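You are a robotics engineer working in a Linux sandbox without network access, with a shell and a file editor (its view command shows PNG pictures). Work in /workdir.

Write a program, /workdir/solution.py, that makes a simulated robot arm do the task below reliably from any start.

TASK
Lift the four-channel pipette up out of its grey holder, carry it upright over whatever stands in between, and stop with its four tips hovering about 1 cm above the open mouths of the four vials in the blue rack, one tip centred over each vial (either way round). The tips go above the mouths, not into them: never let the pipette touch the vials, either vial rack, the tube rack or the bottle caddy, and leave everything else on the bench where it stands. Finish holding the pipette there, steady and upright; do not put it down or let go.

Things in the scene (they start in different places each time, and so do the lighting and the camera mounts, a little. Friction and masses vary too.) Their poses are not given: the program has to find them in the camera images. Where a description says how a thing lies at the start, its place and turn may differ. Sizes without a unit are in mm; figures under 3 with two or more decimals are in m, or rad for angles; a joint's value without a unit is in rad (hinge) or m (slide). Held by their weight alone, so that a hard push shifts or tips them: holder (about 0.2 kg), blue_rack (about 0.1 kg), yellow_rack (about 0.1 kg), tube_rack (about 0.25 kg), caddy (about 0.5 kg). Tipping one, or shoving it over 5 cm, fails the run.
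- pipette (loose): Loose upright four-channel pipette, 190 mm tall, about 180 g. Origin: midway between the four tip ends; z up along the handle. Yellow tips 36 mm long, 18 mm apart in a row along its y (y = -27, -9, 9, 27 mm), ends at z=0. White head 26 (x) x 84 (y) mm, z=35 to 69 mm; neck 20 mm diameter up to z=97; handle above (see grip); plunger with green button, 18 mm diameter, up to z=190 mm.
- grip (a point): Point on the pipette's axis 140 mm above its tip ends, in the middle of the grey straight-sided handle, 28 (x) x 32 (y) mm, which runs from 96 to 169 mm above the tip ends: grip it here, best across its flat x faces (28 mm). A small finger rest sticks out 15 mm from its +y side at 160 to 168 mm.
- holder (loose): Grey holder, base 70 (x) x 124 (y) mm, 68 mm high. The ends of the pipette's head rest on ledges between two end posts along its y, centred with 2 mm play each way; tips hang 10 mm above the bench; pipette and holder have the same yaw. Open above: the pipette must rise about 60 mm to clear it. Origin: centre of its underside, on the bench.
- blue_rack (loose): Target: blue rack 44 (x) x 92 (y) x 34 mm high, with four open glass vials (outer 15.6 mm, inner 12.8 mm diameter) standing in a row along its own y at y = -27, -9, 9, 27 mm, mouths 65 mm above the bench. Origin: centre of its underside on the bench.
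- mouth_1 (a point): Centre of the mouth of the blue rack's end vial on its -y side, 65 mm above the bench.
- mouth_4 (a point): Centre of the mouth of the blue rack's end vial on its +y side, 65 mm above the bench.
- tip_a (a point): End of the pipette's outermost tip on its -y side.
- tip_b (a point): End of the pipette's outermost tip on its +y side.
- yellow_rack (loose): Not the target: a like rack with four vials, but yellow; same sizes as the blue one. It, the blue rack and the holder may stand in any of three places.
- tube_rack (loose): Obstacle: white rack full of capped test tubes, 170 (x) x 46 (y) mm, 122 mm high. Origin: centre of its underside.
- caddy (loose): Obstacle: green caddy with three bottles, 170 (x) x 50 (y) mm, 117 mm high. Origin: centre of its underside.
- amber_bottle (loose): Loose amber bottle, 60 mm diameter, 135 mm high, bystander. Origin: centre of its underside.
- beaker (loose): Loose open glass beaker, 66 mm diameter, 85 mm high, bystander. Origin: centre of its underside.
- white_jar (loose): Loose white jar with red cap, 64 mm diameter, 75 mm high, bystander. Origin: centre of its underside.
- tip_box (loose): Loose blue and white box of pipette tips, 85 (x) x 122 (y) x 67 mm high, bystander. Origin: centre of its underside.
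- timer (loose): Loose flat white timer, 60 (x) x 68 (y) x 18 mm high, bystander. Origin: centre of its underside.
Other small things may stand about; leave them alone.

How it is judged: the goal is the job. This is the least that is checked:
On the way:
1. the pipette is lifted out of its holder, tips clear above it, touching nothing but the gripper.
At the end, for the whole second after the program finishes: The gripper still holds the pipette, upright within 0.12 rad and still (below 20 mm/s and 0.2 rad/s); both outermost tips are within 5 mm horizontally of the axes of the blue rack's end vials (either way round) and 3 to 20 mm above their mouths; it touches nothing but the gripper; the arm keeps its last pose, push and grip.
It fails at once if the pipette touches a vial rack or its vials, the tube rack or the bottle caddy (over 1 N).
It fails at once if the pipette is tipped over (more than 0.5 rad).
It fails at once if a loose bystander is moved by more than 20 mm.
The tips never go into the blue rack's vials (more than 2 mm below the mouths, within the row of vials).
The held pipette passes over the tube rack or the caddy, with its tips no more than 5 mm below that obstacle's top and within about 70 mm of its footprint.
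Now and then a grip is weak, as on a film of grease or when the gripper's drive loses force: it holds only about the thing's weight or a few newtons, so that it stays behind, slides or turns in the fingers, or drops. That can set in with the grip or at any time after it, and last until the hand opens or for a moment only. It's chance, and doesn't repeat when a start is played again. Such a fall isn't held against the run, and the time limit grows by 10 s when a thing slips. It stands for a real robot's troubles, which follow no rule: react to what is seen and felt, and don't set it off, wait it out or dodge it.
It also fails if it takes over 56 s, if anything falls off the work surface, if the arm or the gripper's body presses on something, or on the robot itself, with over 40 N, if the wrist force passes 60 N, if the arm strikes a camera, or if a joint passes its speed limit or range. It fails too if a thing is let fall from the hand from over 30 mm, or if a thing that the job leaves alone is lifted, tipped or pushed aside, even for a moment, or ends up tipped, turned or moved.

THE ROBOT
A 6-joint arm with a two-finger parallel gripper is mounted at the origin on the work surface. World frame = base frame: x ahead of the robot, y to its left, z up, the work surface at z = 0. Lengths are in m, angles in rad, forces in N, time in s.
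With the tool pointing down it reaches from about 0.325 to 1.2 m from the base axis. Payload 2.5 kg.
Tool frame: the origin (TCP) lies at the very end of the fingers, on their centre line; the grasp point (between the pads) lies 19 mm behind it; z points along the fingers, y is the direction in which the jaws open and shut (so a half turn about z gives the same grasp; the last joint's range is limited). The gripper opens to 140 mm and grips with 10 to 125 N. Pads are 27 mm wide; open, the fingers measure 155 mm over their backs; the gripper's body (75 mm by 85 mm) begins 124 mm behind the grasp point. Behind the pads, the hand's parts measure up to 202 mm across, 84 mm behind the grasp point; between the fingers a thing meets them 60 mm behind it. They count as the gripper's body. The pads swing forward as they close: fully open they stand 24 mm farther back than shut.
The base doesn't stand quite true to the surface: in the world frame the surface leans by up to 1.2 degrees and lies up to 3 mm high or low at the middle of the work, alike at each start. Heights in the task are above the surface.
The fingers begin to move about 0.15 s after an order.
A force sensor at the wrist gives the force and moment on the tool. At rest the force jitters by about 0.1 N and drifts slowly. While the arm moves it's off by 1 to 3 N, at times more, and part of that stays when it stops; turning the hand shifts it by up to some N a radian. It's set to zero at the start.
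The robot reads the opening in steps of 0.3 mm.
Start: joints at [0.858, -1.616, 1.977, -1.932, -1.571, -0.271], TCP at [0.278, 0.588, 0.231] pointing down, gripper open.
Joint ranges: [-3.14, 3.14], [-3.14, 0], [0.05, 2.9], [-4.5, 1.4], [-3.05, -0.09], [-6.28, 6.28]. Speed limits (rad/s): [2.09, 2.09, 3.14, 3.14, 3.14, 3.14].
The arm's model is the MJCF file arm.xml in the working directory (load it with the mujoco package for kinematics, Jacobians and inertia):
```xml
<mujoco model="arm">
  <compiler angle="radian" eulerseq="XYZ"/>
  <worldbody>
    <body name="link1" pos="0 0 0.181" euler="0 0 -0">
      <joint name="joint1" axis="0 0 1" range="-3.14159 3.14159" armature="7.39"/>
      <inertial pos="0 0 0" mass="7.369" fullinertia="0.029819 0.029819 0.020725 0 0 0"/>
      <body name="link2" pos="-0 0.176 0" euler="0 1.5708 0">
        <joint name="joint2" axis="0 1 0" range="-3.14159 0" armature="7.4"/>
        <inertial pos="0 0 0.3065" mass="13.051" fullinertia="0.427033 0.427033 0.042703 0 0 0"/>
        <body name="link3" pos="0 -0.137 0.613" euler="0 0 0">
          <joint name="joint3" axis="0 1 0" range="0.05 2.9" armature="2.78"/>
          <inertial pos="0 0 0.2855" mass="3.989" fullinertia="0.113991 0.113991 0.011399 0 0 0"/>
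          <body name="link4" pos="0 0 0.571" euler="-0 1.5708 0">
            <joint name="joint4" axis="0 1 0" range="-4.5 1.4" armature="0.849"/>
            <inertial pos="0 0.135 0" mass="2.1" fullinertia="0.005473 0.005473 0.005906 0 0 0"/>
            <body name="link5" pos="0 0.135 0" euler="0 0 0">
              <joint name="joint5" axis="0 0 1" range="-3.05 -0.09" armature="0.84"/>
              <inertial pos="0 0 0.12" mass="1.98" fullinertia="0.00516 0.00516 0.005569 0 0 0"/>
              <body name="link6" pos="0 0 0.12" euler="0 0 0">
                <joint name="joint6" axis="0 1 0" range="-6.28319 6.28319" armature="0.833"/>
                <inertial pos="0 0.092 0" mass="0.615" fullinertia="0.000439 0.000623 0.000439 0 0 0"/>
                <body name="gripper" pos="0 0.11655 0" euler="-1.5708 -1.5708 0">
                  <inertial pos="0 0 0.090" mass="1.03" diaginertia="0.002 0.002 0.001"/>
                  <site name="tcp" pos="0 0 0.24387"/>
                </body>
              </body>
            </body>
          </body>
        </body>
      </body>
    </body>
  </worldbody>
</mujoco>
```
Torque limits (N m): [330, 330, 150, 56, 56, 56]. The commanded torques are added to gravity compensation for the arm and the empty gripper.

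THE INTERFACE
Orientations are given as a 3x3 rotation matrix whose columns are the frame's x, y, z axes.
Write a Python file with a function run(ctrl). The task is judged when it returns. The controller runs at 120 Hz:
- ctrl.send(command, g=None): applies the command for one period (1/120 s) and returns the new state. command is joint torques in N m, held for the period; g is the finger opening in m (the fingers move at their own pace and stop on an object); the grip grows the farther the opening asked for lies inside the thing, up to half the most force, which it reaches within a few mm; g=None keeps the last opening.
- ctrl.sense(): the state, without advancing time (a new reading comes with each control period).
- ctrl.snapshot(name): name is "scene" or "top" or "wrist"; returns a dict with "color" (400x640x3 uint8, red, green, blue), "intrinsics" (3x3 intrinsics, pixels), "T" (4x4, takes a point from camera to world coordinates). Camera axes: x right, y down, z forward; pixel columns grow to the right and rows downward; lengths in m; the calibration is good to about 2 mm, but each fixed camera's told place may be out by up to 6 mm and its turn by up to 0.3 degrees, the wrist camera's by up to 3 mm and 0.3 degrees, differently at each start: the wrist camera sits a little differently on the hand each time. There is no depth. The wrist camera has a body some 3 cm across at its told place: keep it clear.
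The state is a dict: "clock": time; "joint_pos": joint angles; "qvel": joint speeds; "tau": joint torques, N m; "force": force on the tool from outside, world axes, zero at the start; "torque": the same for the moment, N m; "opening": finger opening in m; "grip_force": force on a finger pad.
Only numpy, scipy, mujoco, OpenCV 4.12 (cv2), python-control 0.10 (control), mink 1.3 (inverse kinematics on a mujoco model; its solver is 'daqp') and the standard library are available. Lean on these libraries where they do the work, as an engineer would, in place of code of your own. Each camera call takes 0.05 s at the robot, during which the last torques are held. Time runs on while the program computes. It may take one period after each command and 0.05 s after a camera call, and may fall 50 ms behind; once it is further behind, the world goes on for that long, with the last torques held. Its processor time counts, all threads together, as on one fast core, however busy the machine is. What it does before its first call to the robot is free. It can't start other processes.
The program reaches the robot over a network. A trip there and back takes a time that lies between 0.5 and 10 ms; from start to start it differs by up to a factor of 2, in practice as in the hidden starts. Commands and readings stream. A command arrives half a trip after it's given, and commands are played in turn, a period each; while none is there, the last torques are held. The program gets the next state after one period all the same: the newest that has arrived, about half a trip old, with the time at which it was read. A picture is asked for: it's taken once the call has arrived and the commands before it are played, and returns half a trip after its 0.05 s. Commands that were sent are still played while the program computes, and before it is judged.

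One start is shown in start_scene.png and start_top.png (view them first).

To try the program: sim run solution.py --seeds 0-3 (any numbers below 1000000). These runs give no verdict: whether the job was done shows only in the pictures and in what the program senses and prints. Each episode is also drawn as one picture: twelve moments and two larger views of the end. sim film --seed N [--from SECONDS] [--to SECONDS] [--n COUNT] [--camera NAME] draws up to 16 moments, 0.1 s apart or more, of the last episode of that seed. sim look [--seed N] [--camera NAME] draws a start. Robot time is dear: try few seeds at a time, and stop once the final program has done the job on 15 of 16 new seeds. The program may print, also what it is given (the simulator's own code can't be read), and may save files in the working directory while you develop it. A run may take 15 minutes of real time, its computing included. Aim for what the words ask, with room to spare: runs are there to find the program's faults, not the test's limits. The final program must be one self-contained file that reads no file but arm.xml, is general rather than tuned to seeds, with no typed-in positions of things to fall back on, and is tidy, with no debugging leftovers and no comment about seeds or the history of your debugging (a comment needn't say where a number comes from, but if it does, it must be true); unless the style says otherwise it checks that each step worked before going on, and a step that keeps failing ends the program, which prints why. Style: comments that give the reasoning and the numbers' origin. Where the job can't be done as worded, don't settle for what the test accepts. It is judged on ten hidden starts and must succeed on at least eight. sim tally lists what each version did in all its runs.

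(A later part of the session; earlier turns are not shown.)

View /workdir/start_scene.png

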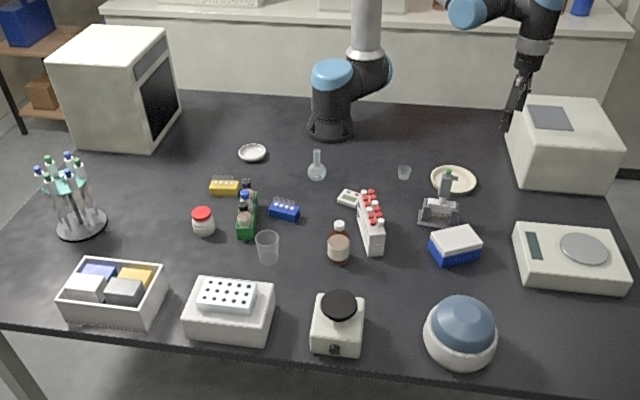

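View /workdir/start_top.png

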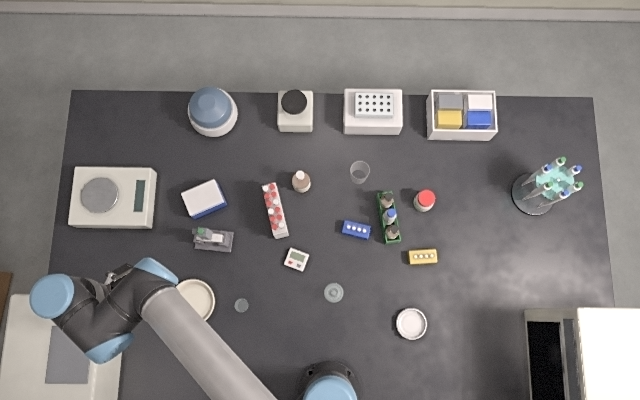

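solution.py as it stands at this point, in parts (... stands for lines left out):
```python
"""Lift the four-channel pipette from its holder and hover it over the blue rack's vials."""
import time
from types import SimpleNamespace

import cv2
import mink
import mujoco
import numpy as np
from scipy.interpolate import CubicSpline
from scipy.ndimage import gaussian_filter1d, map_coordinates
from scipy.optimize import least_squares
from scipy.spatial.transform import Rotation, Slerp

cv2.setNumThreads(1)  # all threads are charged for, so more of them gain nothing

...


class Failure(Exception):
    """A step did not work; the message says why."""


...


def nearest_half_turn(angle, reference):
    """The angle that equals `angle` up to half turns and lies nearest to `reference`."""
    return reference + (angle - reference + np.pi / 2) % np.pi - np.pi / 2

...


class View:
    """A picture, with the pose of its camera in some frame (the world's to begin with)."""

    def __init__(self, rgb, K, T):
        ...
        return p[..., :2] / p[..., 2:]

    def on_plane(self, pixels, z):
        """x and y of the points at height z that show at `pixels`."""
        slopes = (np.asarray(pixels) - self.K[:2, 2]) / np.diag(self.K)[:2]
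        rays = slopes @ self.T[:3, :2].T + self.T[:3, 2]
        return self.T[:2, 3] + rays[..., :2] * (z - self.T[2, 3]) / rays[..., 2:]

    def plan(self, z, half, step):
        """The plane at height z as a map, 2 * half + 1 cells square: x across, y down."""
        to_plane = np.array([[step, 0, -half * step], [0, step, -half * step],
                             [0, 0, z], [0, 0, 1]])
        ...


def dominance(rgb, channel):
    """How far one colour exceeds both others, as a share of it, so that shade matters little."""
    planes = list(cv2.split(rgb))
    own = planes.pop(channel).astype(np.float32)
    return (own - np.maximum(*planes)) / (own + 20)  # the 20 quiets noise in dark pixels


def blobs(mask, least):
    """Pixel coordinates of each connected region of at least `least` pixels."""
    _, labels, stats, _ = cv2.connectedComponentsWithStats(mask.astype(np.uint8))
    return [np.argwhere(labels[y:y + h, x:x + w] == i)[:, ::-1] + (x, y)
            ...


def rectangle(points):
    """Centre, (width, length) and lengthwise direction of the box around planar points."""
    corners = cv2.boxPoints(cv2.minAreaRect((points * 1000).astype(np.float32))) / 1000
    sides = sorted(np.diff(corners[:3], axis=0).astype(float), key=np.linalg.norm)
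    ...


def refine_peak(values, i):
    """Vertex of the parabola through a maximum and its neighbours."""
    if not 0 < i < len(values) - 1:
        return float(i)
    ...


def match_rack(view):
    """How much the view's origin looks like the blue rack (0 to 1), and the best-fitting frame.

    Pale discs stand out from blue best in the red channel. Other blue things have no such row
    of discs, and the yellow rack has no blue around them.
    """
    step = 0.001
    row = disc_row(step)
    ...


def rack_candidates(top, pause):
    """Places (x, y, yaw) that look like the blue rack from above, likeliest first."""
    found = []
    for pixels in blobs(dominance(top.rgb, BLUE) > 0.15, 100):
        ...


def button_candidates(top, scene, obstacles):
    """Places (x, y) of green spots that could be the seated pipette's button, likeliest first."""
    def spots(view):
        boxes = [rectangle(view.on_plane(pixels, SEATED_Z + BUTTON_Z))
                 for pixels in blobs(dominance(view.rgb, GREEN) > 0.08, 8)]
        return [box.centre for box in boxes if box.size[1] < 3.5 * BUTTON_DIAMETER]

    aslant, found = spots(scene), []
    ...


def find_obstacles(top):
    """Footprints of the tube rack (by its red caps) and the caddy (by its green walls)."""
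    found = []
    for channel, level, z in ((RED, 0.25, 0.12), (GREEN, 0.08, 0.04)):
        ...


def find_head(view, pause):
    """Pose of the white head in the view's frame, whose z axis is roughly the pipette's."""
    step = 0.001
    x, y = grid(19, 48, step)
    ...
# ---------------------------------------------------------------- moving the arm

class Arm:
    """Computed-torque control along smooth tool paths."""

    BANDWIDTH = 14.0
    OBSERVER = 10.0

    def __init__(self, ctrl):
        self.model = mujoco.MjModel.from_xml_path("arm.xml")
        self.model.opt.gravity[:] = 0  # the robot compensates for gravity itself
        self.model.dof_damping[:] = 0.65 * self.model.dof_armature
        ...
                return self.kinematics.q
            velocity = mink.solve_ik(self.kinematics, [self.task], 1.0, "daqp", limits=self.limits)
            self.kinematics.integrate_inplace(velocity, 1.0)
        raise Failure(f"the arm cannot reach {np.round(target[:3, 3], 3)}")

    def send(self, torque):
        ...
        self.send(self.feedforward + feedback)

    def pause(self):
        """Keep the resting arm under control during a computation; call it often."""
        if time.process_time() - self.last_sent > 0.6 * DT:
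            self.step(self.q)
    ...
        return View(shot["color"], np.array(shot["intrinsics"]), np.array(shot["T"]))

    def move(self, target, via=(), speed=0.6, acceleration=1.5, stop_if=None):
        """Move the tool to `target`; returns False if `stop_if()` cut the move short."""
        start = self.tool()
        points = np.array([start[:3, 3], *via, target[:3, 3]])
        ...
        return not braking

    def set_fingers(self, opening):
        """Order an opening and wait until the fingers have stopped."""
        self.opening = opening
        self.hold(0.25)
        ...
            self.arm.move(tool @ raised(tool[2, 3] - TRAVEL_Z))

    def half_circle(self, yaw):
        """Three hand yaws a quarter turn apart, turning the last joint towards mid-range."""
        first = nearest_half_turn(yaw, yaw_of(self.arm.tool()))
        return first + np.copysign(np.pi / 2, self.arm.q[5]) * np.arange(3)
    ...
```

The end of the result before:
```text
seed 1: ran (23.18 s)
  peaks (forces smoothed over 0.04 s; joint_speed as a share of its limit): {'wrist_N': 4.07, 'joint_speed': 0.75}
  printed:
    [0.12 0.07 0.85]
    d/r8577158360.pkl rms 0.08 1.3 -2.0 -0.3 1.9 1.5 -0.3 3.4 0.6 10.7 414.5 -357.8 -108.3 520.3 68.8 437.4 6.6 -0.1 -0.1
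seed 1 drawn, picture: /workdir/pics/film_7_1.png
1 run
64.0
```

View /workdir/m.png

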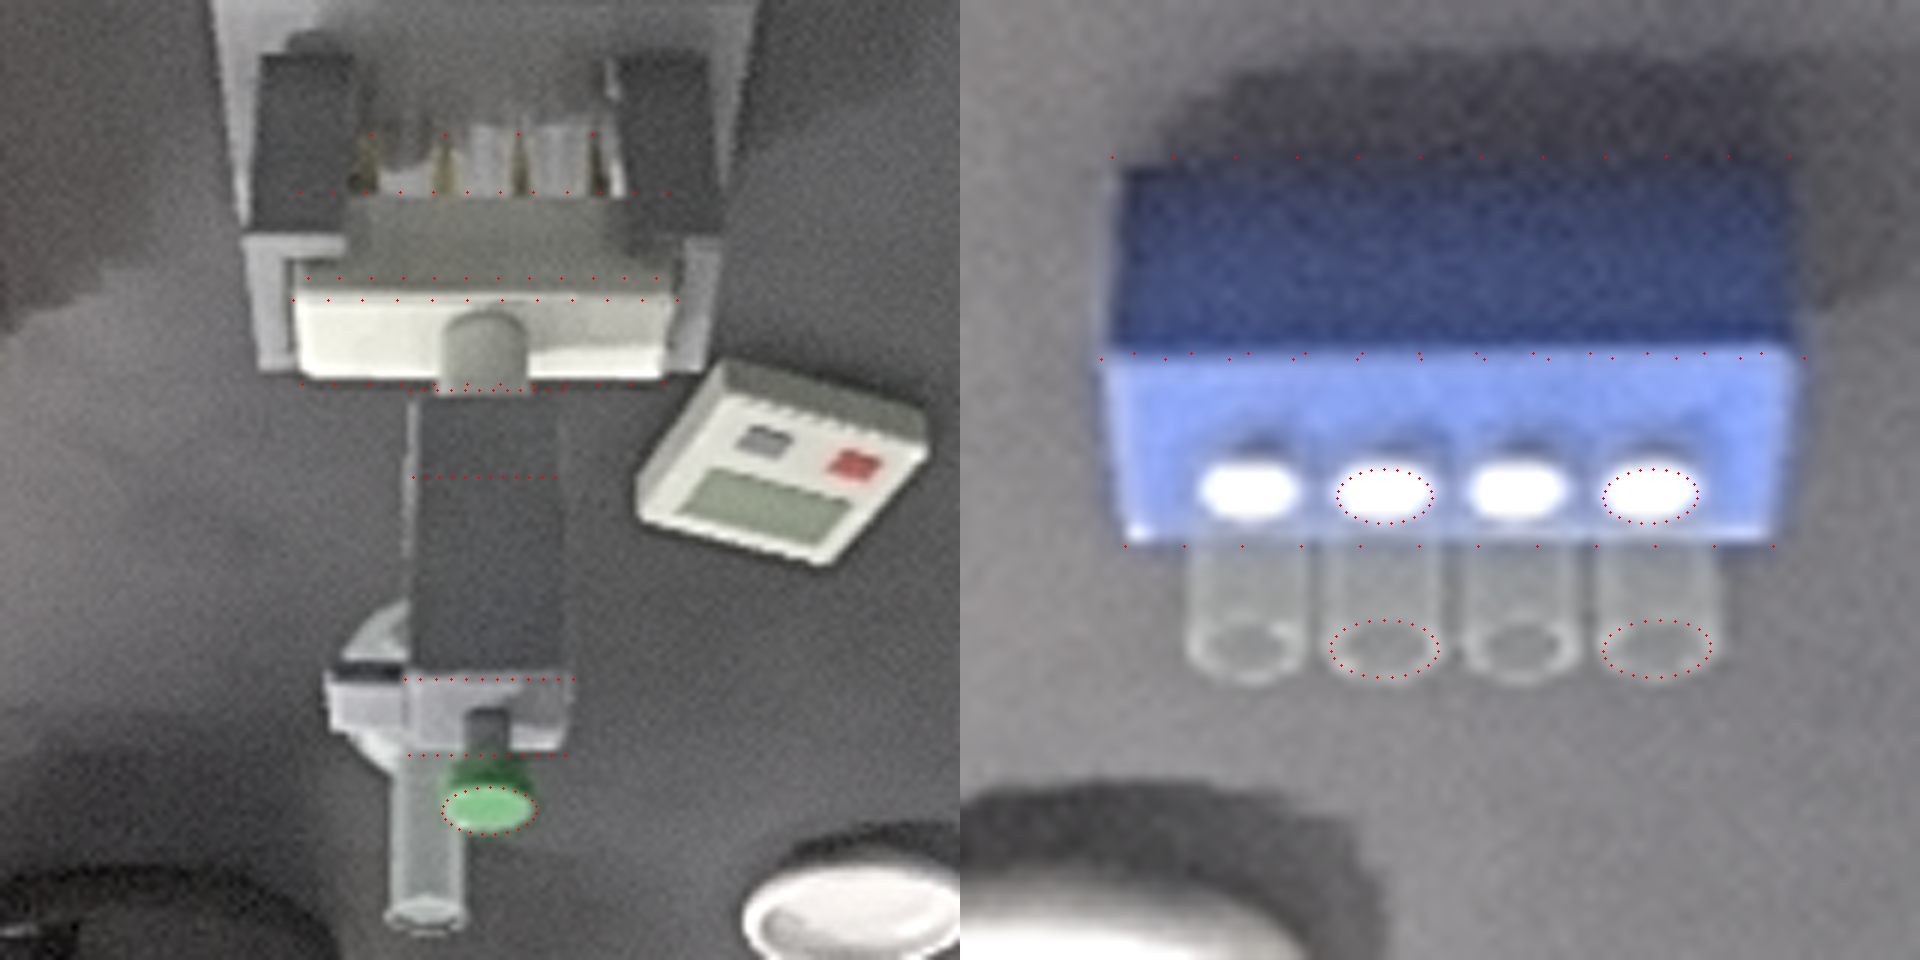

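```bash
cd /workdir; cp solution.py old1.py; cat > solution.py <<'E'
"""Lift the four-channel pipette from its holder and hover it over the blue rack's vials.

1. The fixed cameras (3 mm a pixel, up to 15 mm out) tell roughly where things stand.
2. The wrist camera looks at the rack, then at the pipette, while the hand makes a half turn over
   each. An error in its mount turns with the hand and the scene does not, so one fit yields both,
   and the lean of the bench as well.
3. The pipette is gripped from above, lifted, carried over the obstacles and lowered.
4. Camera and finger sensors watch the grip all the way. After a slip the pipette goes back into
   its holder for a fresh grip; if the slip came under way and the grip is sound again, its new
   place in the hand is measured and allowed for instead.

Lengths are in m, angles in rad. A pose is a 4x4 matrix.
"""
import time
from types import SimpleNamespace

import cv2
import mink
import mujoco
import numpy as np
from scipy.interpolate import CubicSpline
from scipy.ndimage import gaussian_filter1d, map_coordinates
from scipy.optimize import least_squares
from scipy.spatial.transform import Rotation, Slerp

cv2.setNumThreads(1)  # the time of all threads is charged, so more of them gain nothing

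# From the task description. Heights on the pipette count from its tip ends.
DT = 1 / 120
SPEED_LIMIT = np.array([2.09, 2.09, 3.14, 3.14, 3.14, 3.14])
FULL_OPENING = 0.140
PAD_SETBACK = 0.019                    # grasp point behind the TCP
VIAL_Y = np.array([-0.027, -0.009, 0.009, 0.027])
VIAL_BORE = 0.0128
RACK_SIZE = np.array([0.044, 0.092])
RACK_TOP = 0.034
MOUTH_Z = 0.065
HOVER = 0.010
SEATED_Z = 0.010                       # tip ends above the bench while in the holder
HOLDER_TOP = 0.068
HEAD_HALF = np.array([0.013, 0.042])
HEAD_TOP = 0.069
HANDLE_HALF = np.array([0.014, 0.016])
HANDLE_BOTTOM, HANDLE_TOP = 0.096, 0.169
REST_BOTTOM, REST_LENGTH = 0.160, 0.015
GRIP_Z = 0.140
BUTTON_DIAMETER = 0.018
OBSTACLE_SIZE = np.array([0.048, 0.170])   # tube rack and caddy, to within 2 mm

# Measured in wrist pictures.
DISC_Z = 0.040      # each vial shows a pale disc as wide as its bore, this far above the bench
BUTTON_Z = 0.187    # the button's outline is centred a little below its top (190 mm)

# Chosen heights above the bench. Open fingers end 24 mm above the TCP.
TRAVEL_Z = 0.27         # TCP: 70 mm over the seated pipette, the tallest loose thing
PIPETTE_LOOK_Z = 0.23   # TCP: 30 mm over the button
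RACK_LOOK_Z = 0.19      # TCP: 55 mm over the tallest neighbour, the amber bottle
CARRY_Z = 0.19          # tips: still over that bottle if all 48 mm of gripped handle slide out
CADDY_Z = 0.04          # roughly where the caddy's green walls show from above

APPROACH_OPENING = 0.06   # 16 mm to spare on each side of the handle
FIRM_GRIP = 35.0          # N; a sound grip reads about 61
CONTACT_FORCE = 8.0       # N; clear of the sensor's error in motion and of the pipette's weight

RED, GREEN, BLUE = range(3)


class Failure(Exception):
    """A step did not work; the message says why."""


# ---------------------------------------------------------------- geometry

def pose(position=(0, 0, 0), rotvec=(0, 0, 0)):
    T = np.eye(4)
    T[:3, :3] = cv2.Rodrigues(np.array(rotvec, float))[0]
    T[:3, 3] = position
    return T


def raised(z):
    return pose((0, 0, z))


def turned(angle):
    return pose(rotvec=(0, 0, angle))


def yaw_of(T):
    return np.arctan2(T[1, 0], T[0, 0])


def pointing_down(xy, z, yaw):
    return pose((*xy, z), (0, 0, yaw)) @ pose(rotvec=(np.pi, 0, 0))


def nearest_half_turn(angle, reference):
    """The angle that equals `angle` up to half turns and lies nearest to `reference`."""
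    return reference + (angle - reference + np.pi / 2) % np.pi - np.pi / 2


def rectangle(points):
    """Centre, (width, length) and lengthwise direction of the box around planar points."""
    corners = cv2.boxPoints(cv2.minAreaRect(np.float32(points * 1000))).astype(float) / 1000
    sides = sorted(np.diff(corners[:3], axis=0), key=np.linalg.norm)
    size = np.linalg.norm(sides, axis=1)
    return SimpleNamespace(centre=corners.mean(0), size=size, axis=sides[1] / (size[1] + 1e-9))


def nearest_on(box, points):
    """The places on the box's centre line that are nearest to `points`."""
    along = np.clip((points - box.centre) @ box.axis, -box.size[1] / 2, box.size[1] / 2)
    return box.centre + np.multiply.outer(along, box.axis)


# The tool in the pipette's frame: from above, jaws across the flat x faces. Apart from its finger
# rest the pipette is symmetric, so its +y side is taken to be the one the wrist camera is on.
GRASP = pointing_down((0, 0), GRIP_Z - PAD_SETBACK, np.pi / 2)


class View:
    """A picture, with the pose of its camera in some frame (the world's to begin with)."""

    def __init__(self, rgb, K, T):
        self.rgb, self.K, self.T = rgb, K, T

    def within(self, frame, mount_error=np.eye(4)):
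        """The same picture, with `frame` as its frame of reference."""
        return View(self.rgb, self.K, np.linalg.solve(frame, self.T @ mount_error))

    def project(self, points):
        p = (np.asarray(points) - self.T[:3, 3]) @ self.T[:3, :3] @ self.K.T
        return p[..., :2] / p[..., 2:]

    def scale(self, point):
        """Pixels per metre at a point."""
        return self.K[0, 0] / ((point - self.T[:3, 3]) @ self.T[:3, 2])

    def on_plane(self, pixels, z):
        """x and y of the points at height z that show at `pixels`."""
        slopes = (np.asarray(pixels) - self.K[:2, 2]) / np.diag(self.K)[:2]
        rays = slopes @ self.T[:3, :2].T + self.T[:3, 2]
        return self.T[:2, 3] + rays[..., :2] * (z - self.T[2, 3]) / rays[..., 2:]

    def plan(self, z, half, step):
        """The plane at height z as a map, 2 * half + 1 cells square: x across, y down."""
        cells = np.array([[step, 0, -half * step], [0, step, -half * step], [0, 0, z], [0, 0, 1]])
        H = self.K @ np.linalg.inv(self.T)[:3] @ cells
        return np.float32(cv2.warpPerspective(self.rgb, H, (2 * half + 1,) * 2,
                                              flags=cv2.INTER_LINEAR | cv2.WARP_INVERSE_MAP))


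# ---------------------------------------------------------------- picture tools

def dominance(rgb, channel):
    """How far one colour exceeds both others, as a share of it, so that shade matters little.

    Greys give about 0; the coloured parts give roughly 0.2 to 0.5.
    """
    planes = list(cv2.split(rgb))
    own = planes.pop(channel).astype(np.float32)
    return (own - np.maximum(*planes)) / (own + 20)  # the 20 quiets the noise of dark pixels


def blobs(mask, least):
    """Pixel coordinates of each connected region of at least `least` pixels."""
    _, labels, stats, _ = cv2.connectedComponentsWithStats(mask.astype(np.uint8))
    return [np.argwhere(labels[y:y + h, x:x + w] == i)[:, ::-1] + (x, y)
            for i, (x, y, w, h, area) in enumerate(stats) if i and area >= least]


def grid(half_x, half_y, step):
    return np.meshgrid(np.arange(-half_x, half_x + 1) * step, np.arange(-half_y, half_y + 1) * step)


def refine_peak(values, i):
    """Vertex of the parabola through a maximum and its neighbours."""
    if not 0 < i < len(values) - 1:
        return float(i)
    a, b, c = values[i - 1:i + 2]
    return i + 0.5 * (c - a) / max(2 * b - a - c, 1e-9)


def match(image, template, method=cv2.TM_CCOEFF_NORMED):
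    """Best correlation, and where it lies from the image's centre, to a fraction of a cell."""
    scores = cv2.matchTemplate(image, np.float32(template), method)
    _, best, _, (x, y) = cv2.minMaxLoc(scores)
    place = np.array([refine_peak(scores[y], x), refine_peak(scores[:, x], y)])
    return best, place - (np.array(scores.shape[::-1]) - 1) / 2


def sample(image, pixels):
    return map_coordinates(image, (pixels[..., 1], pixels[..., 0]), order=1, output=float)


def find_edge(view, point, direction, reach):
    """Pixel near `point` where bright turns dark along a level `direction`, or None."""
    step = 0.00025
    across = np.outer(np.arange(-reach, reach + step / 2, step), direction)
    along = np.outer(np.linspace(-0.003, 0.003, 7), (-direction[1], direction[0], 0))
    pixels = view.project(point + across[:, None] + along)
    profile = sample(view.rgb[..., GREEN], pixels).mean(1)
    fall = -gaussian_filter1d(profile, 2.5, order=1, mode="nearest") * 0.001 / step
    i = int(np.argmax(fall))
    if fall[i] < 8 or not 2 < i < len(fall) - 3:  # under 8 grey levels a mm may be mere shade
        return None
    return pixels[i, 3] + (refine_peak(fall, i) - i) * (pixels[i + 1, 3] - pixels[i, 3])


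# ---------------------------------------------------------------- finding things

def find_obstacles(top):
    """Footprints of the tube rack (by its red caps) and the caddy (by its green walls)."""
    found = []
    for channel, level, z in ((RED, 0.25, 0.12), (GREEN, 0.08, CADDY_Z)):
        mask = dominance(top.rgb, channel) > level
        joined = cv2.dilate(mask.astype(np.uint8), np.ones((7, 7)))  # bridges gaps of 2 cm
        boxes = [rectangle(top.on_plane(p[mask[p[:, 1], p[:, 0]]], z)) for p in blobs(joined, 300)]
        misfits = [np.linalg.norm(box.size - OBSTACLE_SIZE) for box in boxes]
        if boxes and min(misfits) < 0.09:
            found.append(boxes[np.argmin(misfits)])
    return found


def match_rack(view):
    """How much the view's origin looks like the blue rack (0 to 1), and the best-fitting frame.

    The pale discs stand out from blue best in the red channel. Other blue things have no such
    row of discs, and the yellow rack has no blue beside them.
    """
    step = 0.001
    x, y = grid(18, 42, step)  # the rack's top, less a border of 4 mm
    row = np.hypot(x[..., None], y[..., None] - VIAL_Y).min(-1) < VIAL_BORE / 2
    trials = [(*match(view.within(turned(angle)).plan(DISC_Z, 70, step)[..., RED], row), angle)
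              for angle in np.linspace(-0.24, 0.24, 7)]
    score, shift, angle = max(trials, key=lambda trial: trial[0])
    frame = turned(angle) @ pose((*shift * step, 0))
    flanks = view.within(frame).plan(RACK_TOP, 2, 0.016)[:, (1, 3)]
    return score * np.mean(dominance(flanks, BLUE) > 0.12), frame


def rack_candidates(top, pause):
    """Places (x, y, yaw) that look like the blue rack from above, likeliest first."""
    found = []
    for pixels in blobs(dominance(top.rgb, BLUE) > 0.15, 100):
        box = rectangle(top.on_plane(pixels, RACK_TOP))
        if 0.5 < box.size[1] / RACK_SIZE[1] < 2:
            guess = pose((*box.centre, 0), (0, 0, np.arctan2(-box.axis[0], box.axis[1])))
            score, correction = match_rack(top.within(guess))
            frame = guess @ correction
            found.append((score, (*frame[:2, 3], yaw_of(frame))))
            pause()
    # The rack scores about 0.85, other blue things about 0.15.
    return [place for score, place in sorted(found, reverse=True) if score > 0.3]


def button_candidates(top, side, obstacles):
    """Places (x, y) of green spots that could be the seated pipette's button, likeliest first.

    Other pipettes have green buttons too. For the right one, both cameras agree on the place at
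    the known height, and an obstacle stands near.
    """
    def spots(view):
        boxes = [rectangle(view.on_plane(pixels, SEATED_Z + BUTTON_Z))
                 for pixels in blobs(dominance(view.rgb, GREEN) > 0.08, 8)]
        return [box.centre for box in boxes if box.size[1] < 3.5 * BUTTON_DIAMETER]

    aslant, found = spots(side), []
    for spot in spots(top):
        # Capped, because the side view may lose the button against something green.
        disagreement = min([np.linalg.norm(spot - other) for other in aslant] + [0.03])
        low = top.on_plane(top.project((*spot, SEATED_Z + BUTTON_Z)), CADDY_Z)
        gap = min(np.linalg.norm(low - nearest_on(box, low)) for box in obstacles)
        if gap > 0.04:  # nearer than that, it is a piece of the caddy
            found.append((disagreement + 0.15 * max(gap, 0.25), tuple(spot)))
    return [np.array(spot) for _, spot in sorted(found)]


def find_discs(view):
    """Pixels of the four vials' pale discs, or None. `view` is roughly in the rack's frame."""
    score, frame = match_rack(view)
    if score < 0.4:
        return None
    step = 0.0005
    disc = np.hypot(*grid(17, 17, step)) < VIAL_BORE / 2
    pixels = []
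    for y in VIAL_Y:
        local = view.within(frame @ pose((0, y, 0)))
        # Cubing favours the disc over the dimmer glass wall that shows beside it.
        _, shift = match((local.plan(DISC_Z, 23, step)[..., RED] / 255) ** 3, disc)
        pixels.append(local.project((*shift * step, DISC_Z)))
    return np.array(pixels)


def find_button(view, reach):
    """The green button's (column, row, diameter), or None. `view` is in the pipette's frame."""
    expected, scale = view.project((0, 0, BUTTON_Z)), view.scale((0, 0, BUTTON_Z))
    half = int((reach + BUTTON_DIAMETER) * scale)
    expected = np.round(expected)
    green = dominance(cv2.getRectSubPix(view.rgb, (2 * half + 1,) * 2, tuple(expected)), GREEN)
    radius = BUTTON_DIAMETER / 2 * scale
    disc = np.hypot(*grid(int(1.3 * radius), int(1.3 * radius), 1)) < radius
    centre = half + match(np.clip(green, 0, 0.12), disc, cv2.TM_CCOEFF)[1]
    angles = np.linspace(0, 2 * np.pi, 36, endpoint=False)
    rays = np.c_[np.cos(angles), np.sin(angles)]
    for _ in range(2):  # the second pass starts from the true centre and size
        step = 0.25
        radii = np.arange(0.4 * radius, 1.3 * radius + 4, step)
        profiles = sample(green, centre + rays[:, None] * radii[:, None])
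        falls = -gaussian_filter1d(profiles, 1 / step, order=1, mode="nearest")
        # Only rays that end on grey count: the green caddy may show behind the button.
        rim = np.array([centre + ray * (radii[0] + step * refine_peak(fall, fall.argmax()))
                        for ray, profile, fall in zip(rays, profiles, falls)
                        if profile[0] > 0.08 and profile[-8:].mean() < 0.4 * profile[0]])
        if len(rim) < len(rays) / 2:
            return None
        fit = least_squares(lambda c: np.linalg.norm(rim - c[:2], axis=1) - c[2],
                            (*centre, radius), loss="soft_l1", f_scale=0.5, ftol=1e-3)
        centre, radius = fit.x[:2], fit.x[2]
        if not 0.6 < 2 * radius / (BUTTON_DIAMETER * scale) < 1.4:
            return None
    if np.median(abs(fit.fun)) > 1:
        return None
    return np.r_[centre - half + expected, 2 * radius]


def find_head(view, pause):
    """Pose of the white head in the view's frame, whose z axis is roughly the pipette's."""
    step = 0.001
    x, y = grid(19, 48, step)
    head = (abs(x) < HEAD_HALF[0]) & (abs(y) < HEAD_HALF[1])
    beside_handle = abs(y) > HANDLE_HALF[1] + 0.002
    template = (head - head[beside_handle].mean()) * beside_handle
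    trials = []
    for angle in np.radians(np.arange(-90, 90, 3)):
        # Cut so that the template has 6 mm of play each way.
        plan = view.within(turned(angle)).plan(HEAD_TOP, 54, step)[:, 29:-29].min(-1)
        trials.append((*match(plan, template, cv2.TM_CCORR), angle))
        pause()
    _, shift, angle = max(trials, key=lambda trial: trial[0])
    return turned(angle) @ pose((*shift * step, 0))


def behind_handle(point, camera):
    """Whether the line of sight comes within 3 mm of the handle or, on either side, its rest."""
    heights = np.linspace(HANDLE_BOTTOM, HANDLE_TOP, 25)
    sight = point + np.outer((heights - point[2]) / (camera[2] - point[2]), camera - point)
    x, y = (abs(sight[:, :2]) - HANDLE_HALF - 0.003).T
    return np.any((x < 0) & (y < REST_LENGTH * (heights > REST_BOTTOM - 0.003)))


def find_head_outline(view):
    """Rows (column, row, axis, side) for points on the edges of the head's top."""
    camera, found = view.T[:3, 3], []
    long_edge, end_edge = (-0.035, -0.028, -0.021, 0.021, 0.028, 0.035), (-0.006, 0, 0.006)
    for axis, places in enumerate((long_edge, end_edge)):
        for side in (-1, 1):
            if axis == 0 and side * camera[0] > 0.03:
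                continue  # the head's white flank shows below this edge and blurs it
            for along in places:
                point = np.full(3, HEAD_TOP)
                point[axis], point[1 - axis] = side * HEAD_HALF[axis], along
                if not behind_handle(point, camera):
                    pixel = find_edge(view, point, side * np.eye(3)[axis], 0.004)
                    if pixel is not None:
                        found.append((*pixel, axis, side))
    return np.reshape(found, (-1, 4))


class Survey:
    """One least-squares fit of all that the wrist camera has seen of the rack and the pipette.

    Unknowns: the camera mount's error; the bench's height and lean; x, y and yaw of rack and
    pipette on the bench; and small biases in the discs' height and the head's apparent size.
    The mount's error along the tool cannot be seen, but it shifts rack and pipette alike.
    """

    MOUNT, BENCH, RACK, PIPETTE, BIAS = np.s_[0:6, 6:9, 9:12, 12:15, 15:18]
    # Prior spreads: about 2/3 of the stated limits for mount and lean; none for the places.
    SPREAD = np.array([0.002] * 3 + [0.0035] * 3 + [0.01, 0.014, 0.014]
                      + [np.inf] * 6 + [0.0005] * 3)
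    PIXEL_NOISE = 0.3

    def __init__(self, pause):
        self.pause = pause
        self.x = np.zeros(len(self.SPREAD))
        self.rack_views, self.pipette_views = [], []

    def scene(self, x=None):
        x = self.x if x is None else x
        height, roll, pitch = x[self.BENCH]
        bench = pose((0, 0, height), (roll, pitch, 0))
        rack, pipette = x[self.RACK], x[self.PIPETTE]
        return SimpleNamespace(
            mount=pose(*x[self.MOUNT].reshape(2, 3)), bench=bench,
            rack=bench @ pose((*rack[:2], 0), (0, 0, rack[2])),
            pipette=bench @ pose((*pipette[:2], SEATED_Z), (0, 0, pipette[2])))

    def pixel_errors(self, x):
        self.pause()
        scene = self.scene(x)
        disc_rise, *growth = x[self.BIAS]
        discs = [(0, y, DISC_Z + disc_rise) for y in VIAL_Y]
        errors = [(view.within(scene.rack, scene.mount).project(discs) - pixels).ravel()
                  for view, pixels in self.rack_views]
        for view, button, outline in self.pipette_views:
            view = view.within(scene.pipette, scene.mount)
            errors.append(view.project((0, 0, BUTTON_Z)) - button[:2])
            axis, side = outline[:, 2].astype(int), outline[:, 3]
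            seen = view.on_plane(outline[:, :2], HEAD_TOP)[np.arange(len(axis)), axis]
            miss = side * seen - (HEAD_HALF + growth)[axis]
            # Half weight, since points on one edge share most of their error.
            errors.append(0.5 * miss * view.scale((0, 0, HEAD_TOP)))
        return np.concatenate(errors)

    def accept(self, views, entry):
        """Refit with one more view, and keep it if all still agree to half a pixel (rms)."""
        views.append(entry)
        x = least_squares(lambda x: np.r_[self.pixel_errors(x) / self.PIXEL_NOISE, x / self.SPREAD],
                          self.x, loss="soft_l1", f_scale=2, x_scale="jac", ftol=1e-4,
                          max_nfev=30).x
        if np.sqrt(np.mean(self.pixel_errors(x) ** 2)) > 0.5:
            views.pop()
            return False
        self.x = x
        return True

    def add_rack_view(self, view):
        scene = self.scene()
        discs = find_discs(view.within(scene.rack, scene.mount))
        return discs is not None and self.accept(self.rack_views, (view, discs))

    def add_pipette_view(self, view):
        scene = self.scene()
        local = view.within(scene.pipette, scene.mount)
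        button = find_button(local, 0.01 if self.pipette_views else 0.03)
        if button is None:
            return False
        if not self.pipette_views:  # first sight: place it by the button, turn it by the head
            place = self.x[self.PIPETTE]
            on_bench = view.within(scene.bench, scene.mount)
            place[:2] = on_bench.on_plane(button[:2], SEATED_Z + BUTTON_Z)
            local = view.within(self.scene().pipette, scene.mount)
            head = find_head(local, self.pause)
            place[2] += yaw_of(head)
            local = local.within(head)
        outline = find_head_outline(local)
        return len(outline) >= 3 and self.accept(self.pipette_views, (view, button, outline))


class GripGauge:
    """Tells from wrist pictures how the pipette has moved in the hand since it was gripped.

    Flat pads leave it three freedoms: it can slide down, shift along its row and swing in that
    plane. The head hides the tips, so three other things are measured: the button's picture row,
    its size, and the row of the handle's lower edge, which always shows against the white head.
    """

    EDGE = np.array([(x, HANDLE_HALF[1], HANDLE_BOTTOM) for x in (-0.0085, 0.0085)])  # by the neck
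    NOISE = np.array([0.3, 0.3, 0.3])        # pixels
    SPREAD = np.array([0.0005, 0.05, 0.05])  # shift, slide, swing; gravity does not make it shift

    def __init__(self, view, grasp):
        """`view` and `grasp` (the tool's pose) are both in the frame of the seated pipette."""
        self.view, self.grasp = view, grasp
        self.slip, self.bias = np.zeros((2, 3))
        button, edge = find_button(view, 0.005), self.find_handle(view, 0.003)
        self.ready = button is not None and edge is not None
        if self.ready:
            self.bias = np.r_[button[1:], edge] - self.predict(self.slip)
            # 6 pixels are 3.5 mm here: any more and it is not where the survey put it.
            self.ready = np.linalg.norm(button[:2] - view.project((0, 0, BUTTON_Z))) < 6

    @staticmethod
    def motion(slip):
        shift, slide, swing = slip
        return pose((0, shift, GRIP_Z), (swing, 0, 0)) @ raised(-GRIP_Z - slide)

    def find_handle(self, view, reach):
        pixels = [find_edge(view, point, (0, -1, 0), reach) for point in self.EDGE]
        rows = [pixel[1] for pixel in pixels if pixel is not None]
        return np.mean(rows) if rows and np.ptp(rows) < 1.5 else None

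    def predict(self, slip):
        view, button = self.view.within(self.motion(slip)), (0, 0, BUTTON_Z)
        return self.bias + (view.project(button)[1], view.scale(button) * BUTTON_DIAMETER,
                            view.project(self.EDGE)[:, 1].mean())

    def fit(self, seen):
        n = len(seen)
        self.slip = least_squares(
            lambda slip: np.r_[(self.predict(slip)[:n] - seen) / self.NOISE[:n], slip / self.SPREAD],
            self.slip, x_scale=self.SPREAD, ftol=1e-3).x

    def measure(self, rgb):
        """The tool's pose in the pipette's frame now, or None if the button is out of sight."""
        view = View(rgb, self.view.K, self.view.T)
        button = find_button(view.within(self.motion(self.slip)), 0.03)
        if button is None:
            return None
        self.fit(button[1:])
        edge = self.find_handle(view.within(self.motion(self.slip)), 0.007)
        if edge is not None:
            self.fit(np.r_[button[1:], edge])
        return np.linalg.solve(self.motion(self.slip), self.grasp)


# ---------------------------------------------------------------- moving the arm

class Arm:
    """Computed-torque control along smooth tool paths.

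    The arm rings near 29 Hz (measured), and speed feedback that arrives late feeds the ringing.
    So the speed comes from an observer, which passes little at that frequency and also estimates
    the steady load (friction, the pipette's weight). With the gains below, a rigid model keeps a
    damping ratio above 0.35 for delays of up to three periods.
    """

    BANDWIDTH, OBSERVER = 14.0, 10.0  # rad/s

    def __init__(self, ctrl):
        self.model = mujoco.MjModel.from_xml_path("arm.xml")
        self.model.opt.gravity[:] = 0  # the robot compensates for gravity itself
        # Viscous friction: the ratio measured on joints 1 and 6 is taken for all.
        self.model.dof_damping[:] = 0.65 * self.model.dof_armature
        self.data = mujoco.MjData(self.model)
        self.kinematics = mink.Configuration(self.model)
        self.task = mink.FrameTask("tcp", "site", position_cost=1.0, orientation_cost=0.3)
        self.limits = [mink.ConfigurationLimit(self.model, min_distance_from_limits=0.03)]
        self.ctrl = ctrl
        self.state = ctrl.sense()
        self.q = np.array(self.state["joint_pos"])  # the commanded joint angles
        self.speed_error, self.disturbance, *self.corrections = np.zeros((4, 6))
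        self.mean_feedback, self.feedforward = np.zeros((2, 6))
        self.force = np.zeros(3)  # at the wrist, smoothed over about three periods
        self.opening = None
        self.last_sent = time.process_time()

    def tool(self, q=None):
        self.kinematics.update(self.q if q is None else q)
        return self.kinematics.get_transform_frame_to_world("tcp", "site").as_matrix()

    def solve(self, target, q):
        self.kinematics.update(q)
        self.task.set_target(mink.SE3.from_matrix(target))
        for _ in range(30):
            self.pause()
            if np.abs(self.task.compute_error(self.kinematics)).max() < 1e-6:
                return self.kinematics.q
            velocity = mink.solve_ik(self.kinematics, [self.task], 1.0, "daqp", limits=self.limits)
            self.kinematics.integrate_inplace(velocity, 1.0)
        raise Failure(f"the arm cannot reach {np.round(target[:3, 3], 3)}")

    def send(self, torque):
        self.state = self.ctrl.send(torque, self.opening)
        self.force = 0.7 * self.force + 0.3 * self.state["force"]
        self.last_sent = time.process_time()

    def step(self, q, velocity=0.0, acceleration=0.0):
        self.q = q
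        self.data.qpos[:], self.data.qvel[:], self.data.qacc[:] = q, velocity, acceleration
        mujoco.mj_inverse(self.model, self.data)
        self.feedforward = self.data.qfrc_inverse.copy()
        played, under_way = self.corrections
        self.speed_error += (self.disturbance - played) * DT
        surprise = velocity - self.state["qvel"] - self.speed_error
        self.speed_error += 2 * self.OBSERVER * surprise * DT
        self.disturbance += self.OBSERVER ** 2 * surprise * DT
        # Look one period ahead, which is about what the network costs.
        error = q - self.state["joint_pos"] + self.speed_error * DT
        speed_error = self.speed_error + (self.disturbance - under_way) * DT
        w = self.BANDWIDTH
        correction = w * w * error + 1.8 * w * speed_error + self.disturbance
        self.corrections = under_way, correction
        feedback = np.zeros(6)
        mujoco.mj_mulM(self.model, self.data, feedback, correction)
        self.mean_feedback += 0.4 * (feedback - self.mean_feedback)
        self.send(self.feedforward + feedback)

    def pause(self):
        """Keep the resting arm under control during a computation; call it often."""
        if time.process_time() - self.last_sent > 0.6 * DT:
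            self.step(self.q)

    def hold(self, seconds):
        for _ in range(round(seconds / DT)):
            self.step(self.q)

    def look(self, camera="wrist"):
        # The last torque is held while the picture is taken, so it should carry little noise.
        self.send(self.feedforward + self.mean_feedback)
        shot = self.ctrl.snapshot(camera)
        self.state = self.ctrl.sense()
        return View(np.ascontiguousarray(shot["color"]), np.array(shot["intrinsics"]),
                    np.array(shot["T"]))

    def plan(self, target, via):
        """Joint angles along the tool's way, as a spline over 0..1, and the way's length."""
        start = self.tool()
        points = np.array([start[:3, 3], *via, target[:3, 3]])
        distance = np.r_[0, np.cumsum(np.linalg.norm(np.diff(points, axis=0), axis=1) + 1e-9)]
        position = CubicSpline(distance / distance[-1], points, bc_type="natural")
        turn = Slerp([0, 1], Rotation.from_matrix([start[:3, :3], target[:3, :3]]))
        knots = np.linspace(0, 1, 5 + int(distance[-1] / 0.06))
        joints = [self.q]
        for s in knots[1:]:
            joints.append(self.solve(pose(position(s), turn(s).as_rotvec()), joints[-1]))
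        return CubicSpline(knots, joints), distance[-1]

    def move(self, target, via=(), speed=0.8, acceleration=1.5, stop_if=None):
        """Move the tool to `target`; returns False if `stop_if()` cut the move short."""
        path, length = self.plan(target, via)
        # A minimum-jerk move of length L in time T peaks at 1.875 L/T and 5.77 L/T^2.
        # The joints keep to 70 % of their speed limits and to 8 rad/s^2.
        sweep = np.abs(path(path.x, 1)).max(0)
        duration = max(0.3, 1.875 * max(length / speed, *(sweep / (0.7 * SPEED_LIMIT))),
                       np.sqrt(5.77 * max(length / acceleration, *(sweep / 8))))
        profile = np.polynomial.Polynomial([0, 0, 0, 10, -15, 6])
        slope, bend = profile.deriv(), profile.deriv(2)
        # The phase follows the robot's clock, since `stop_if` may spend time on a picture.
        phase, rate, braking, clock = 0.0, 1 / duration, 0.0, self.state["clock"]
        while phase < 1 and rate > 0:
            if not braking and stop_if and stop_if():
                # Brake along the path, at 2 m/s^2 or 8 rad/s^2.
                braking = rate / max(0.03, slope(phase) * rate * max(length / 2, *(sweep / 8)))
            elapsed, clock = self.state["clock"] - clock, self.state["clock"]
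            rate = max(0.0, rate - braking * DT)
            phase = min(1.0, phase + rate * elapsed)
            s, ds = profile(phase), slope(phase) * rate
            dds = bend(phase) * rate ** 2 - slope(phase) * braking
            self.step(path(s), path(s, 1) * ds, path(s, 2) * ds ** 2 + path(s, 1) * dds)
        self.step(self.q)
        return not braking

    def contact_guard(self):
        """A test of whether the hand has run into something since this call."""
        before = self.force
        return lambda: np.linalg.norm(self.force - before) > CONTACT_FORCE

    def set_fingers(self, opening):
        """Order an opening and wait until the fingers have stopped."""
        self.opening = opening
        self.hold(0.2)  # they start 0.15 s late
        for _ in range(30):
            before = self.state["opening"]
            self.hold(0.1)
            if abs(self.state["opening"] - before) < 0.0005:
                break


# ---------------------------------------------------------------- the job

class Job:
    def __init__(self, ctrl):
        self.arm = Arm(ctrl)
        self.survey = self.obstacles = self.gauge = None
        self.seat = None    # the pipette's pose in its holder
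        self.grasp = GRASP  # the tool's pose in the pipette's frame
        self.last_check = 0.0

    def run(self):
        racks, buttons = self.overview()
        if not any(self.survey_rack(place) for place in racks[:2] * 2):
            raise Failure("the wrist camera cannot make out the blue rack's four vials")
        for _ in range(4):
            if not any(self.survey_pipette(xy) for xy in buttons[:2] * 2):
                raise Failure("the wrist camera finds no pipette standing in its holder")
            buttons = [self.survey.scene().pipette[:2, 3]]
            if self.grip():
                if self.deliver():
                    return
                self.put_back()
            self.let_go()
        raise Failure("four grips in a row did not hold")

    # -- looking

    def overview(self):
        """Find the obstacles; returns the candidates for the rack and for the pipette."""
        for _ in range(3):
            top = self.arm.look("top")
            racks = rack_candidates(top, self.arm.pause)
            self.obstacles = find_obstacles(top)
            self.arm.hold(0.05)
            if racks and self.obstacles:
                buttons = button_candidates(top, self.arm.look("scene"), self.obstacles)
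                if buttons:
                    return racks, buttons
        missing = "pipette" if racks and self.obstacles else "obstacles" if racks else "blue rack"
        raise Failure(f"the fixed cameras do not show the {missing}")

    def look_from(self, xy, z, yaw):
        here, target = self.arm.tool()[:3, 3], pointing_down(xy, z, yaw)
        via = []
        if np.linalg.norm(here[:2] - xy) > 0.3:  # go round the base: a chord may pass too near it
            middle = (here + target[:3, 3]) / 2
            middle[:2] *= (np.hypot(*here[:2]) + np.hypot(*xy)) / 2 / np.hypot(*middle[:2])
            via = [middle]
        self.arm.move(target, via)
        self.arm.hold(0.2)
        return self.arm.look()

    def rise(self, z, **limits):
        """Draw the tool straight back until the TCP is at height z."""
        tool = self.arm.tool()
        if tool[2, 3] < z - 0.01:
            self.arm.move(tool @ raised(tool[2, 3] - z), **limits)

    def half_circle(self, yaw):
        """Three hand yaws a quarter turn apart, turning the last joint towards mid-range."""
        first = nearest_half_turn(yaw, yaw_of(self.arm.tool()))
        return first + np.copysign(np.pi / 2, self.arm.q[5]) * np.arange(3)

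    def survey_rack(self, place):
        survey = self.survey = Survey(self.arm.pause)
        survey.x[survey.RACK] = place
        self.rise(TRAVEL_Z)
        yaw = nearest_half_turn(place[2], yaw_of(self.arm.tool()))
        if not survey.add_rack_view(self.look_from(place[:2], TRAVEL_Z, yaw)):
            return False
        rack = survey.scene().rack
        return sum(survey.add_rack_view(self.look_from(rack[:2, 3], RACK_LOOK_Z, yaw))
                   for yaw in self.half_circle(yaw_of(rack))) >= 2

    def survey_pipette(self, xy):
        survey = self.survey
        survey.pipette_views = []
        survey.x[survey.PIPETTE] = (*xy, 0)
        self.rise(TRAVEL_Z)
        # If light or shade hides the head from one side, try from the next.
        if not any(survey.add_pipette_view(self.look_from(xy, TRAVEL_Z, yaw))
                   for yaw in self.half_circle(yaw_of(self.arm.tool()))[:2]):
            return False
        pipette = survey.scene().pipette
        return sum(survey.add_pipette_view(self.look_from(pipette[:2, 3], PIPETTE_LOOK_Z, yaw))
                   for yaw in self.half_circle(yaw_of(pipette @ GRASP))) >= 2

    # -- gripping

    def nearer_way_round(self, frame):
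        """Of a pipette pose and its half turn, the one that needs less turning of the hand."""
        return max((frame, frame @ turned(np.pi)),
                   key=lambda T: (T @ GRASP)[:3, 0] @ self.arm.tool()[:3, 0])

    def grip(self):
        arm, scene = self.arm, self.survey.scene()
        self.seat, self.grasp = self.nearer_way_round(scene.pipette), GRASP
        arm.opening = APPROACH_OPENING
        arm.move(self.seat @ raised(0.09) @ GRASP)  # fingertips 2 cm over the button
        arm.set_fingers(APPROACH_OPENING)
        if not arm.move(self.seat @ GRASP, speed=0.12, stop_if=arm.contact_guard()):
            return self.setback("the hand met something on its way down")
        arm.hold(0.2)
        self.gauge = GripGauge(arm.look().within(self.seat, scene.mount), GRASP)
        if not self.gauge.ready:
            return self.setback("the pipette is not where it should be between the fingers")
        # Snapped shut, the pads ram the pipette into its holder; so close the last bit slowly.
        width = 2 * HANDLE_HALF[0]
        arm.set_fingers(width + 0.005)
        for arm.opening in np.linspace(width + 0.005, width - 0.008, 100):
            arm.hold(DT)
        arm.set_fingers(0.0)
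        if not self.feels_firm():
            return self.setback("the fingers have no firm hold of the handle")
        return True

    def let_go(self):
        self.arm.set_fingers(APPROACH_OPENING)
        self.rise(TRAVEL_Z, speed=0.3)
        self.arm.opening = FULL_OPENING

    def setback(self, what):
        print(f"{self.arm.state['clock']:.1f} s: {what}")
        return False

    def feels_firm(self):
        state = self.arm.state
        return state["grip_force"] > FIRM_GRIP and abs(state["opening"] - 2 * HANDLE_HALF[0]) < 0.003

    def feels_empty(self):
        return self.arm.state["opening"] < 0.004

    def looks_firm(self):
        """Whether the tips are still within 2 mm sideways and 3 mm in height of where they were."""
        grasp = self.gauge.measure(self.arm.look().rgb)
        self.last_check = self.arm.state["clock"]
        if grasp is None:
            return False
        _, sideways, up = (self.grasp @ np.linalg.inv(grasp))[:3, 3]
        return abs(sideways) < 0.002 and abs(up) < 0.003

    def remeasure_grasp(self):
        grasp = self.gauge.measure(self.arm.look().rgb)
        if grasp is not None:
            self.grasp = grasp
        return grasp is not None

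    def pipette_within(self, frame):
        """The held pipette's pose in `frame`, from the measured joint angles."""
        tool = self.arm.tool(self.arm.state["joint_pos"])
        return np.linalg.solve(frame, tool @ np.linalg.inv(self.grasp))

    # -- carrying

    def carry(self, target, speed, via=()):
        """Take the pipette to `target`; returns False if a slip or a contact stopped it."""
        touched = self.arm.contact_guard()

        def trouble():
            # A picture leaves the arm without feedback for 0.06 s; allow 0.2 s to recover.
            due = self.arm.state["clock"] > self.last_check + 0.2
            return touched() or not self.feels_firm() or (due and not self.looks_firm())

        # 0.6 m/s^2 adds only 6 % to the load on the grip.
        return self.arm.move(target @ self.grasp, via, speed, 0.6, trouble)

    def crossing(self, target):
        """A waypoint over the obstacle in between, if the straight way would only skirt it."""
        line = np.linspace(self.arm.tool()[:3, 3], (target @ self.grasp)[:3, 3], 101)[15:-15]
        options = []
        for box in self.obstacles:
            nearest = nearest_on(box, line[:, :2])
            gaps = np.linalg.norm(nearest - line[:, :2], axis=1)
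            i = gaps.argmin()
            if 0 < i < len(line) - 1:  # otherwise it stands beyond one end of the way
                options.append((gaps[i], (*nearest[i], line[i, 2])))
        gap, waypoint = min(options, default=(0, None))
        return [waypoint] if gap > 0.01 else []

    def deliver(self):
        """Lift, cross and lower; returns False if the pipette needs a fresh grip."""
        if not self.carry(self.seat @ raised(CARRY_Z - SEATED_Z), 0.18):
            return self.setback("the pipette slipped or caught while being lifted")
        rack = self.nearer_way_round(self.survey.scene().rack)
        above, hover = rack @ raised(CARRY_Z), rack @ raised(MOUTH_Z + HOVER)
        for _ in range(3):
            if (self.carry(above, 0.4, self.crossing(above)) and self.carry(hover, 0.15)
                    and self.hovers(hover)):
                return True
            self.setback("the pipette slipped or caught on the way")
            # Get the tips away from the vials before they can sink into them.
            self.rise((above @ GRASP)[2, 3], acceleration=0.6)
            if not self.grip_has_recovered():
                break
        return self.setback("the grip cannot be trusted")

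    def grip_has_recovered(self):
        """Whether the pipette is at rest in the hand with 15 mm or more of handle in the pads."""
        if not (self.feels_firm() and self.remeasure_grasp()):
            return False
        self.arm.hold(0.25)
        return self.looks_firm() and self.feels_firm() and self.grasp[2, 3] < HANDLE_TOP - 0.015

    def hovers(self, target):
        """Let the arm settle, and check that the pipette is held at `target`."""
        for _ in range(2):
            self.arm.hold(0.15)
            if not (self.feels_firm() and self.looks_firm()):
                return False
        self.arm.hold(0.2)
        return self.feels_firm() and np.linalg.norm(self.pipette_within(target)[:3, 3]) < 0.0015

    def put_back(self):
        """Stand the pipette in its holder again, so that the hand can open."""
        arm = self.arm
        self.remeasure_grasp()
        if np.hypot(*np.linalg.solve(self.seat, arm.tool())[:2, 3]) > 0.005:
            if self.feels_empty():
                raise Failure("the pipette has dropped away from its holder")
            arm.move(self.seat @ raised(CARRY_Z) @ GRASP, speed=0.5, acceleration=0.8)
        # The holder has 2 mm of play. If the head lands on a post, try to either side.
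        for offset in (0, 0.0025, -0.0025):
            aim = self.seat @ pose((0, offset, 0))
            # Line up with the tips 1 cm over the holder, unless they have never left it.
            for height, speed in ((HOLDER_TOP, 0.25), (0.002, 0.08)):
                if self.feels_empty() or not self.remeasure_grasp():
                    return  # it fell over the holder; the next survey shows how it landed
                if offset or self.pipette_within(self.seat)[2, 3] > height + 0.002:
                    arm.move(aim @ raised(height) @ self.grasp, speed=speed, acceleration=0.8,
                             stop_if=arm.contact_guard() if height < HOLDER_TOP else None)
            # On a post it would stand 23 mm too high.
            if not self.remeasure_grasp() or self.pipette_within(self.seat)[2, 3] < 0.012:
                return
        raise Failure("the pipette does not go back into its holder")


def run(ctrl):
    job = Job(ctrl)
    try:
        job.run()
        print("Done: the tips hover over the blue rack's vials.")
    except Failure as failure:
        print(f"Stopped: {failure}.")
        job.arm.hold(0.3)
E
cat > rec.py <<'E'

_run = run
class _Rec:
    def __init__(s,c): s.c=c; s.S=[]; s.P=[]; s.st=None; s.t0=None
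    def sense(s): return s.c.sense()
    def send(s,u,g=None):
        st=s.st=s.c.send(u,_inject(s,g)); s.S.append([st['clock'],*st['joint_pos'],*st['force'],*st['torque'],st['opening'],st['grip_force'],-1 if g is None else g]); return st
    def snapshot(s,n):
        v=s.c.snapshot(n); s.P.append((n,s.c.sense(),v)); return v
def _inject(s,g): return g
_jobs=[];_G=[]
_init=Job.__init__
def _i(self,c): _jobs.append(self); _init(self,c)
Job.__init__=_i
_m=GripGauge.measure
def _mm(self,rgb):
    g=_m(self,rgb); _G.append([_jobs[-1].arm.state['clock'],*((GRASP@np.linalg.inv(g))[1:3,3]*1e3 if g is not None else (np.nan,np.nan))]); return g
GripGauge.measure=_mm
def run(ctrl):
    import pickle
    r=_Rec(ctrl);_G.clear()
    try: _run(r)
    finally:
        j=_jobs[-1];sv=j.survey; f=f'd/r{time.time_ns()//1000%10**11}.pkl';G=np.array(_G).reshape(-1,3)
        print(f,'t',j.arm.state['clock'],'obst',len(j.obstacles))
        if sv: print('views',len(sv.rack_views),[len(o) for _,_,o in sv.pipette_views],' '.join(f'{a:.1f}' for a in sv.x*1e3))
        if len(G): print('gauge',G[:,1:].min(0).round(1),G[:,1:].max(0).round(1))
        if len(G) and not np.abs(G[:,1:]).max()<2: print(G.round(1).tolist())
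        try:
            for n in('wrist','scene','top'): j.arm.look(n); j.arm.hold(.1)
        finally:
            D=dict(S=np.array(r.S),P=r.P,G=G)
            if sv: D.update(x=sv.x,rv=[(v.T,p) for v,p in sv.rack_views],pv=[(v.T,b,o) for v,b,o in sv.pipette_views])
            pickle.dump(D,open(f,'wb'))
        j.arm.hold(.3)
E
cat > t4.py <<'E'
from solution import *
import pickle,sys
np.set_printoptions(precision=2,suppress=True,linewidth=170)
W=lambda v:View(v['color'],v['intrinsics'],v['T'])
D=pickle.load(open(sys.argv[1],'rb'));V=[W(p[2]) for p in D['P']]
s=Survey(lambda:0);s.x[s.RACK]=rack_candidates(V[0],lambda:0)[0]
s.x[s.PIPETTE]=*button_candidates(V[0],V[1],find_obstacles(V[0]))[0],0
print([s.add_rack_view(v) for v in V[2:6]],[s.add_pipette_view(v) for v in V[6:10]],s.x*1e3,D['x']*1e3,s.pixel_errors(s.x).std())
print([b for _,b,_ in s.pipette_views],[b for _,b,_ in D['pv']])
sc=s.scene();seat=max((sc.pipette,sc.pipette@turned(np.pi)),key=lambda T:V[10].within(T).T[1,3])
g=GripGauge(V[10].within(seat,sc.mount),GRASP);print(g.ready,g.bias)
if g.ready:
  for v in V[11:-2]:
    t=time.time();r=g.measure(v.rgb);print(g.slip*1e3,None if r is None else (GRASP@np.linalg.inv(r))[:3,3]*1e3,round(time.time()-t,3))
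E
python t4.py d/r7979491922.pkl; python t4.py d/r8577158360.pkl | head -3
```

```text
[True, True, True, True] [False, False, False, False] [       1.28       -1.71       -0.42        2.44        1.63        0.         -0.15        0.1         0.12      414.91     -357.8      -108.57 -3415053.34       79.57
        0.         -0.          0.          0.  ] [   1.28   -2.02   -0.33    1.88    1.55   -0.3     3.37    0.59   10.73  414.51 -357.77 -108.27  520.32   68.83  437.41    6.62   -0.09   -0.1 ] 0.059159522623266
[] [array([308.97, 208.67,  16.93]), array([321.77, 216.82,  19.96]), array([317.15, 216.83,  19.45]), array([317.05, 212.31,  18.97])]
Traceback (most recent call last):
  File "/workdir/t4.py", line 8, in <module>
    print([s.add_rack_view(v) for v in V[2:6]],[s.add_pipette_view(v) for v in V[6:10]],s.x*1e3,D['x']*1e3,s.pixel_errors(s.x).std())
                                                ~~~~~~~~~~~~~~~~~~^^^
  File "/workdir/solution.py", line 436, in add_pipette_view
    button = find_button(local, 0.01 if self.pipette_views else 0.03)
  File "/workdir/solution.py", line 300, in find_button
    green = dominance(cv2.getRectSubPix(view.rgb, (2 * half + 1,) * 2, tuple(expected)), GREEN)
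                      ~~~~~~~~~~~~~~~~~^^^^^^^^^^^^^^^^^^^^^^^^^^^^^^^^^^^^^^^^^^^^^^^^
cv2.error: OpenCV(4.12.0) /io/opencv/modules/core/src/matrix.cpp:246: error: (-215:Assertion failed) s >= 0 in function 'setSize'
```

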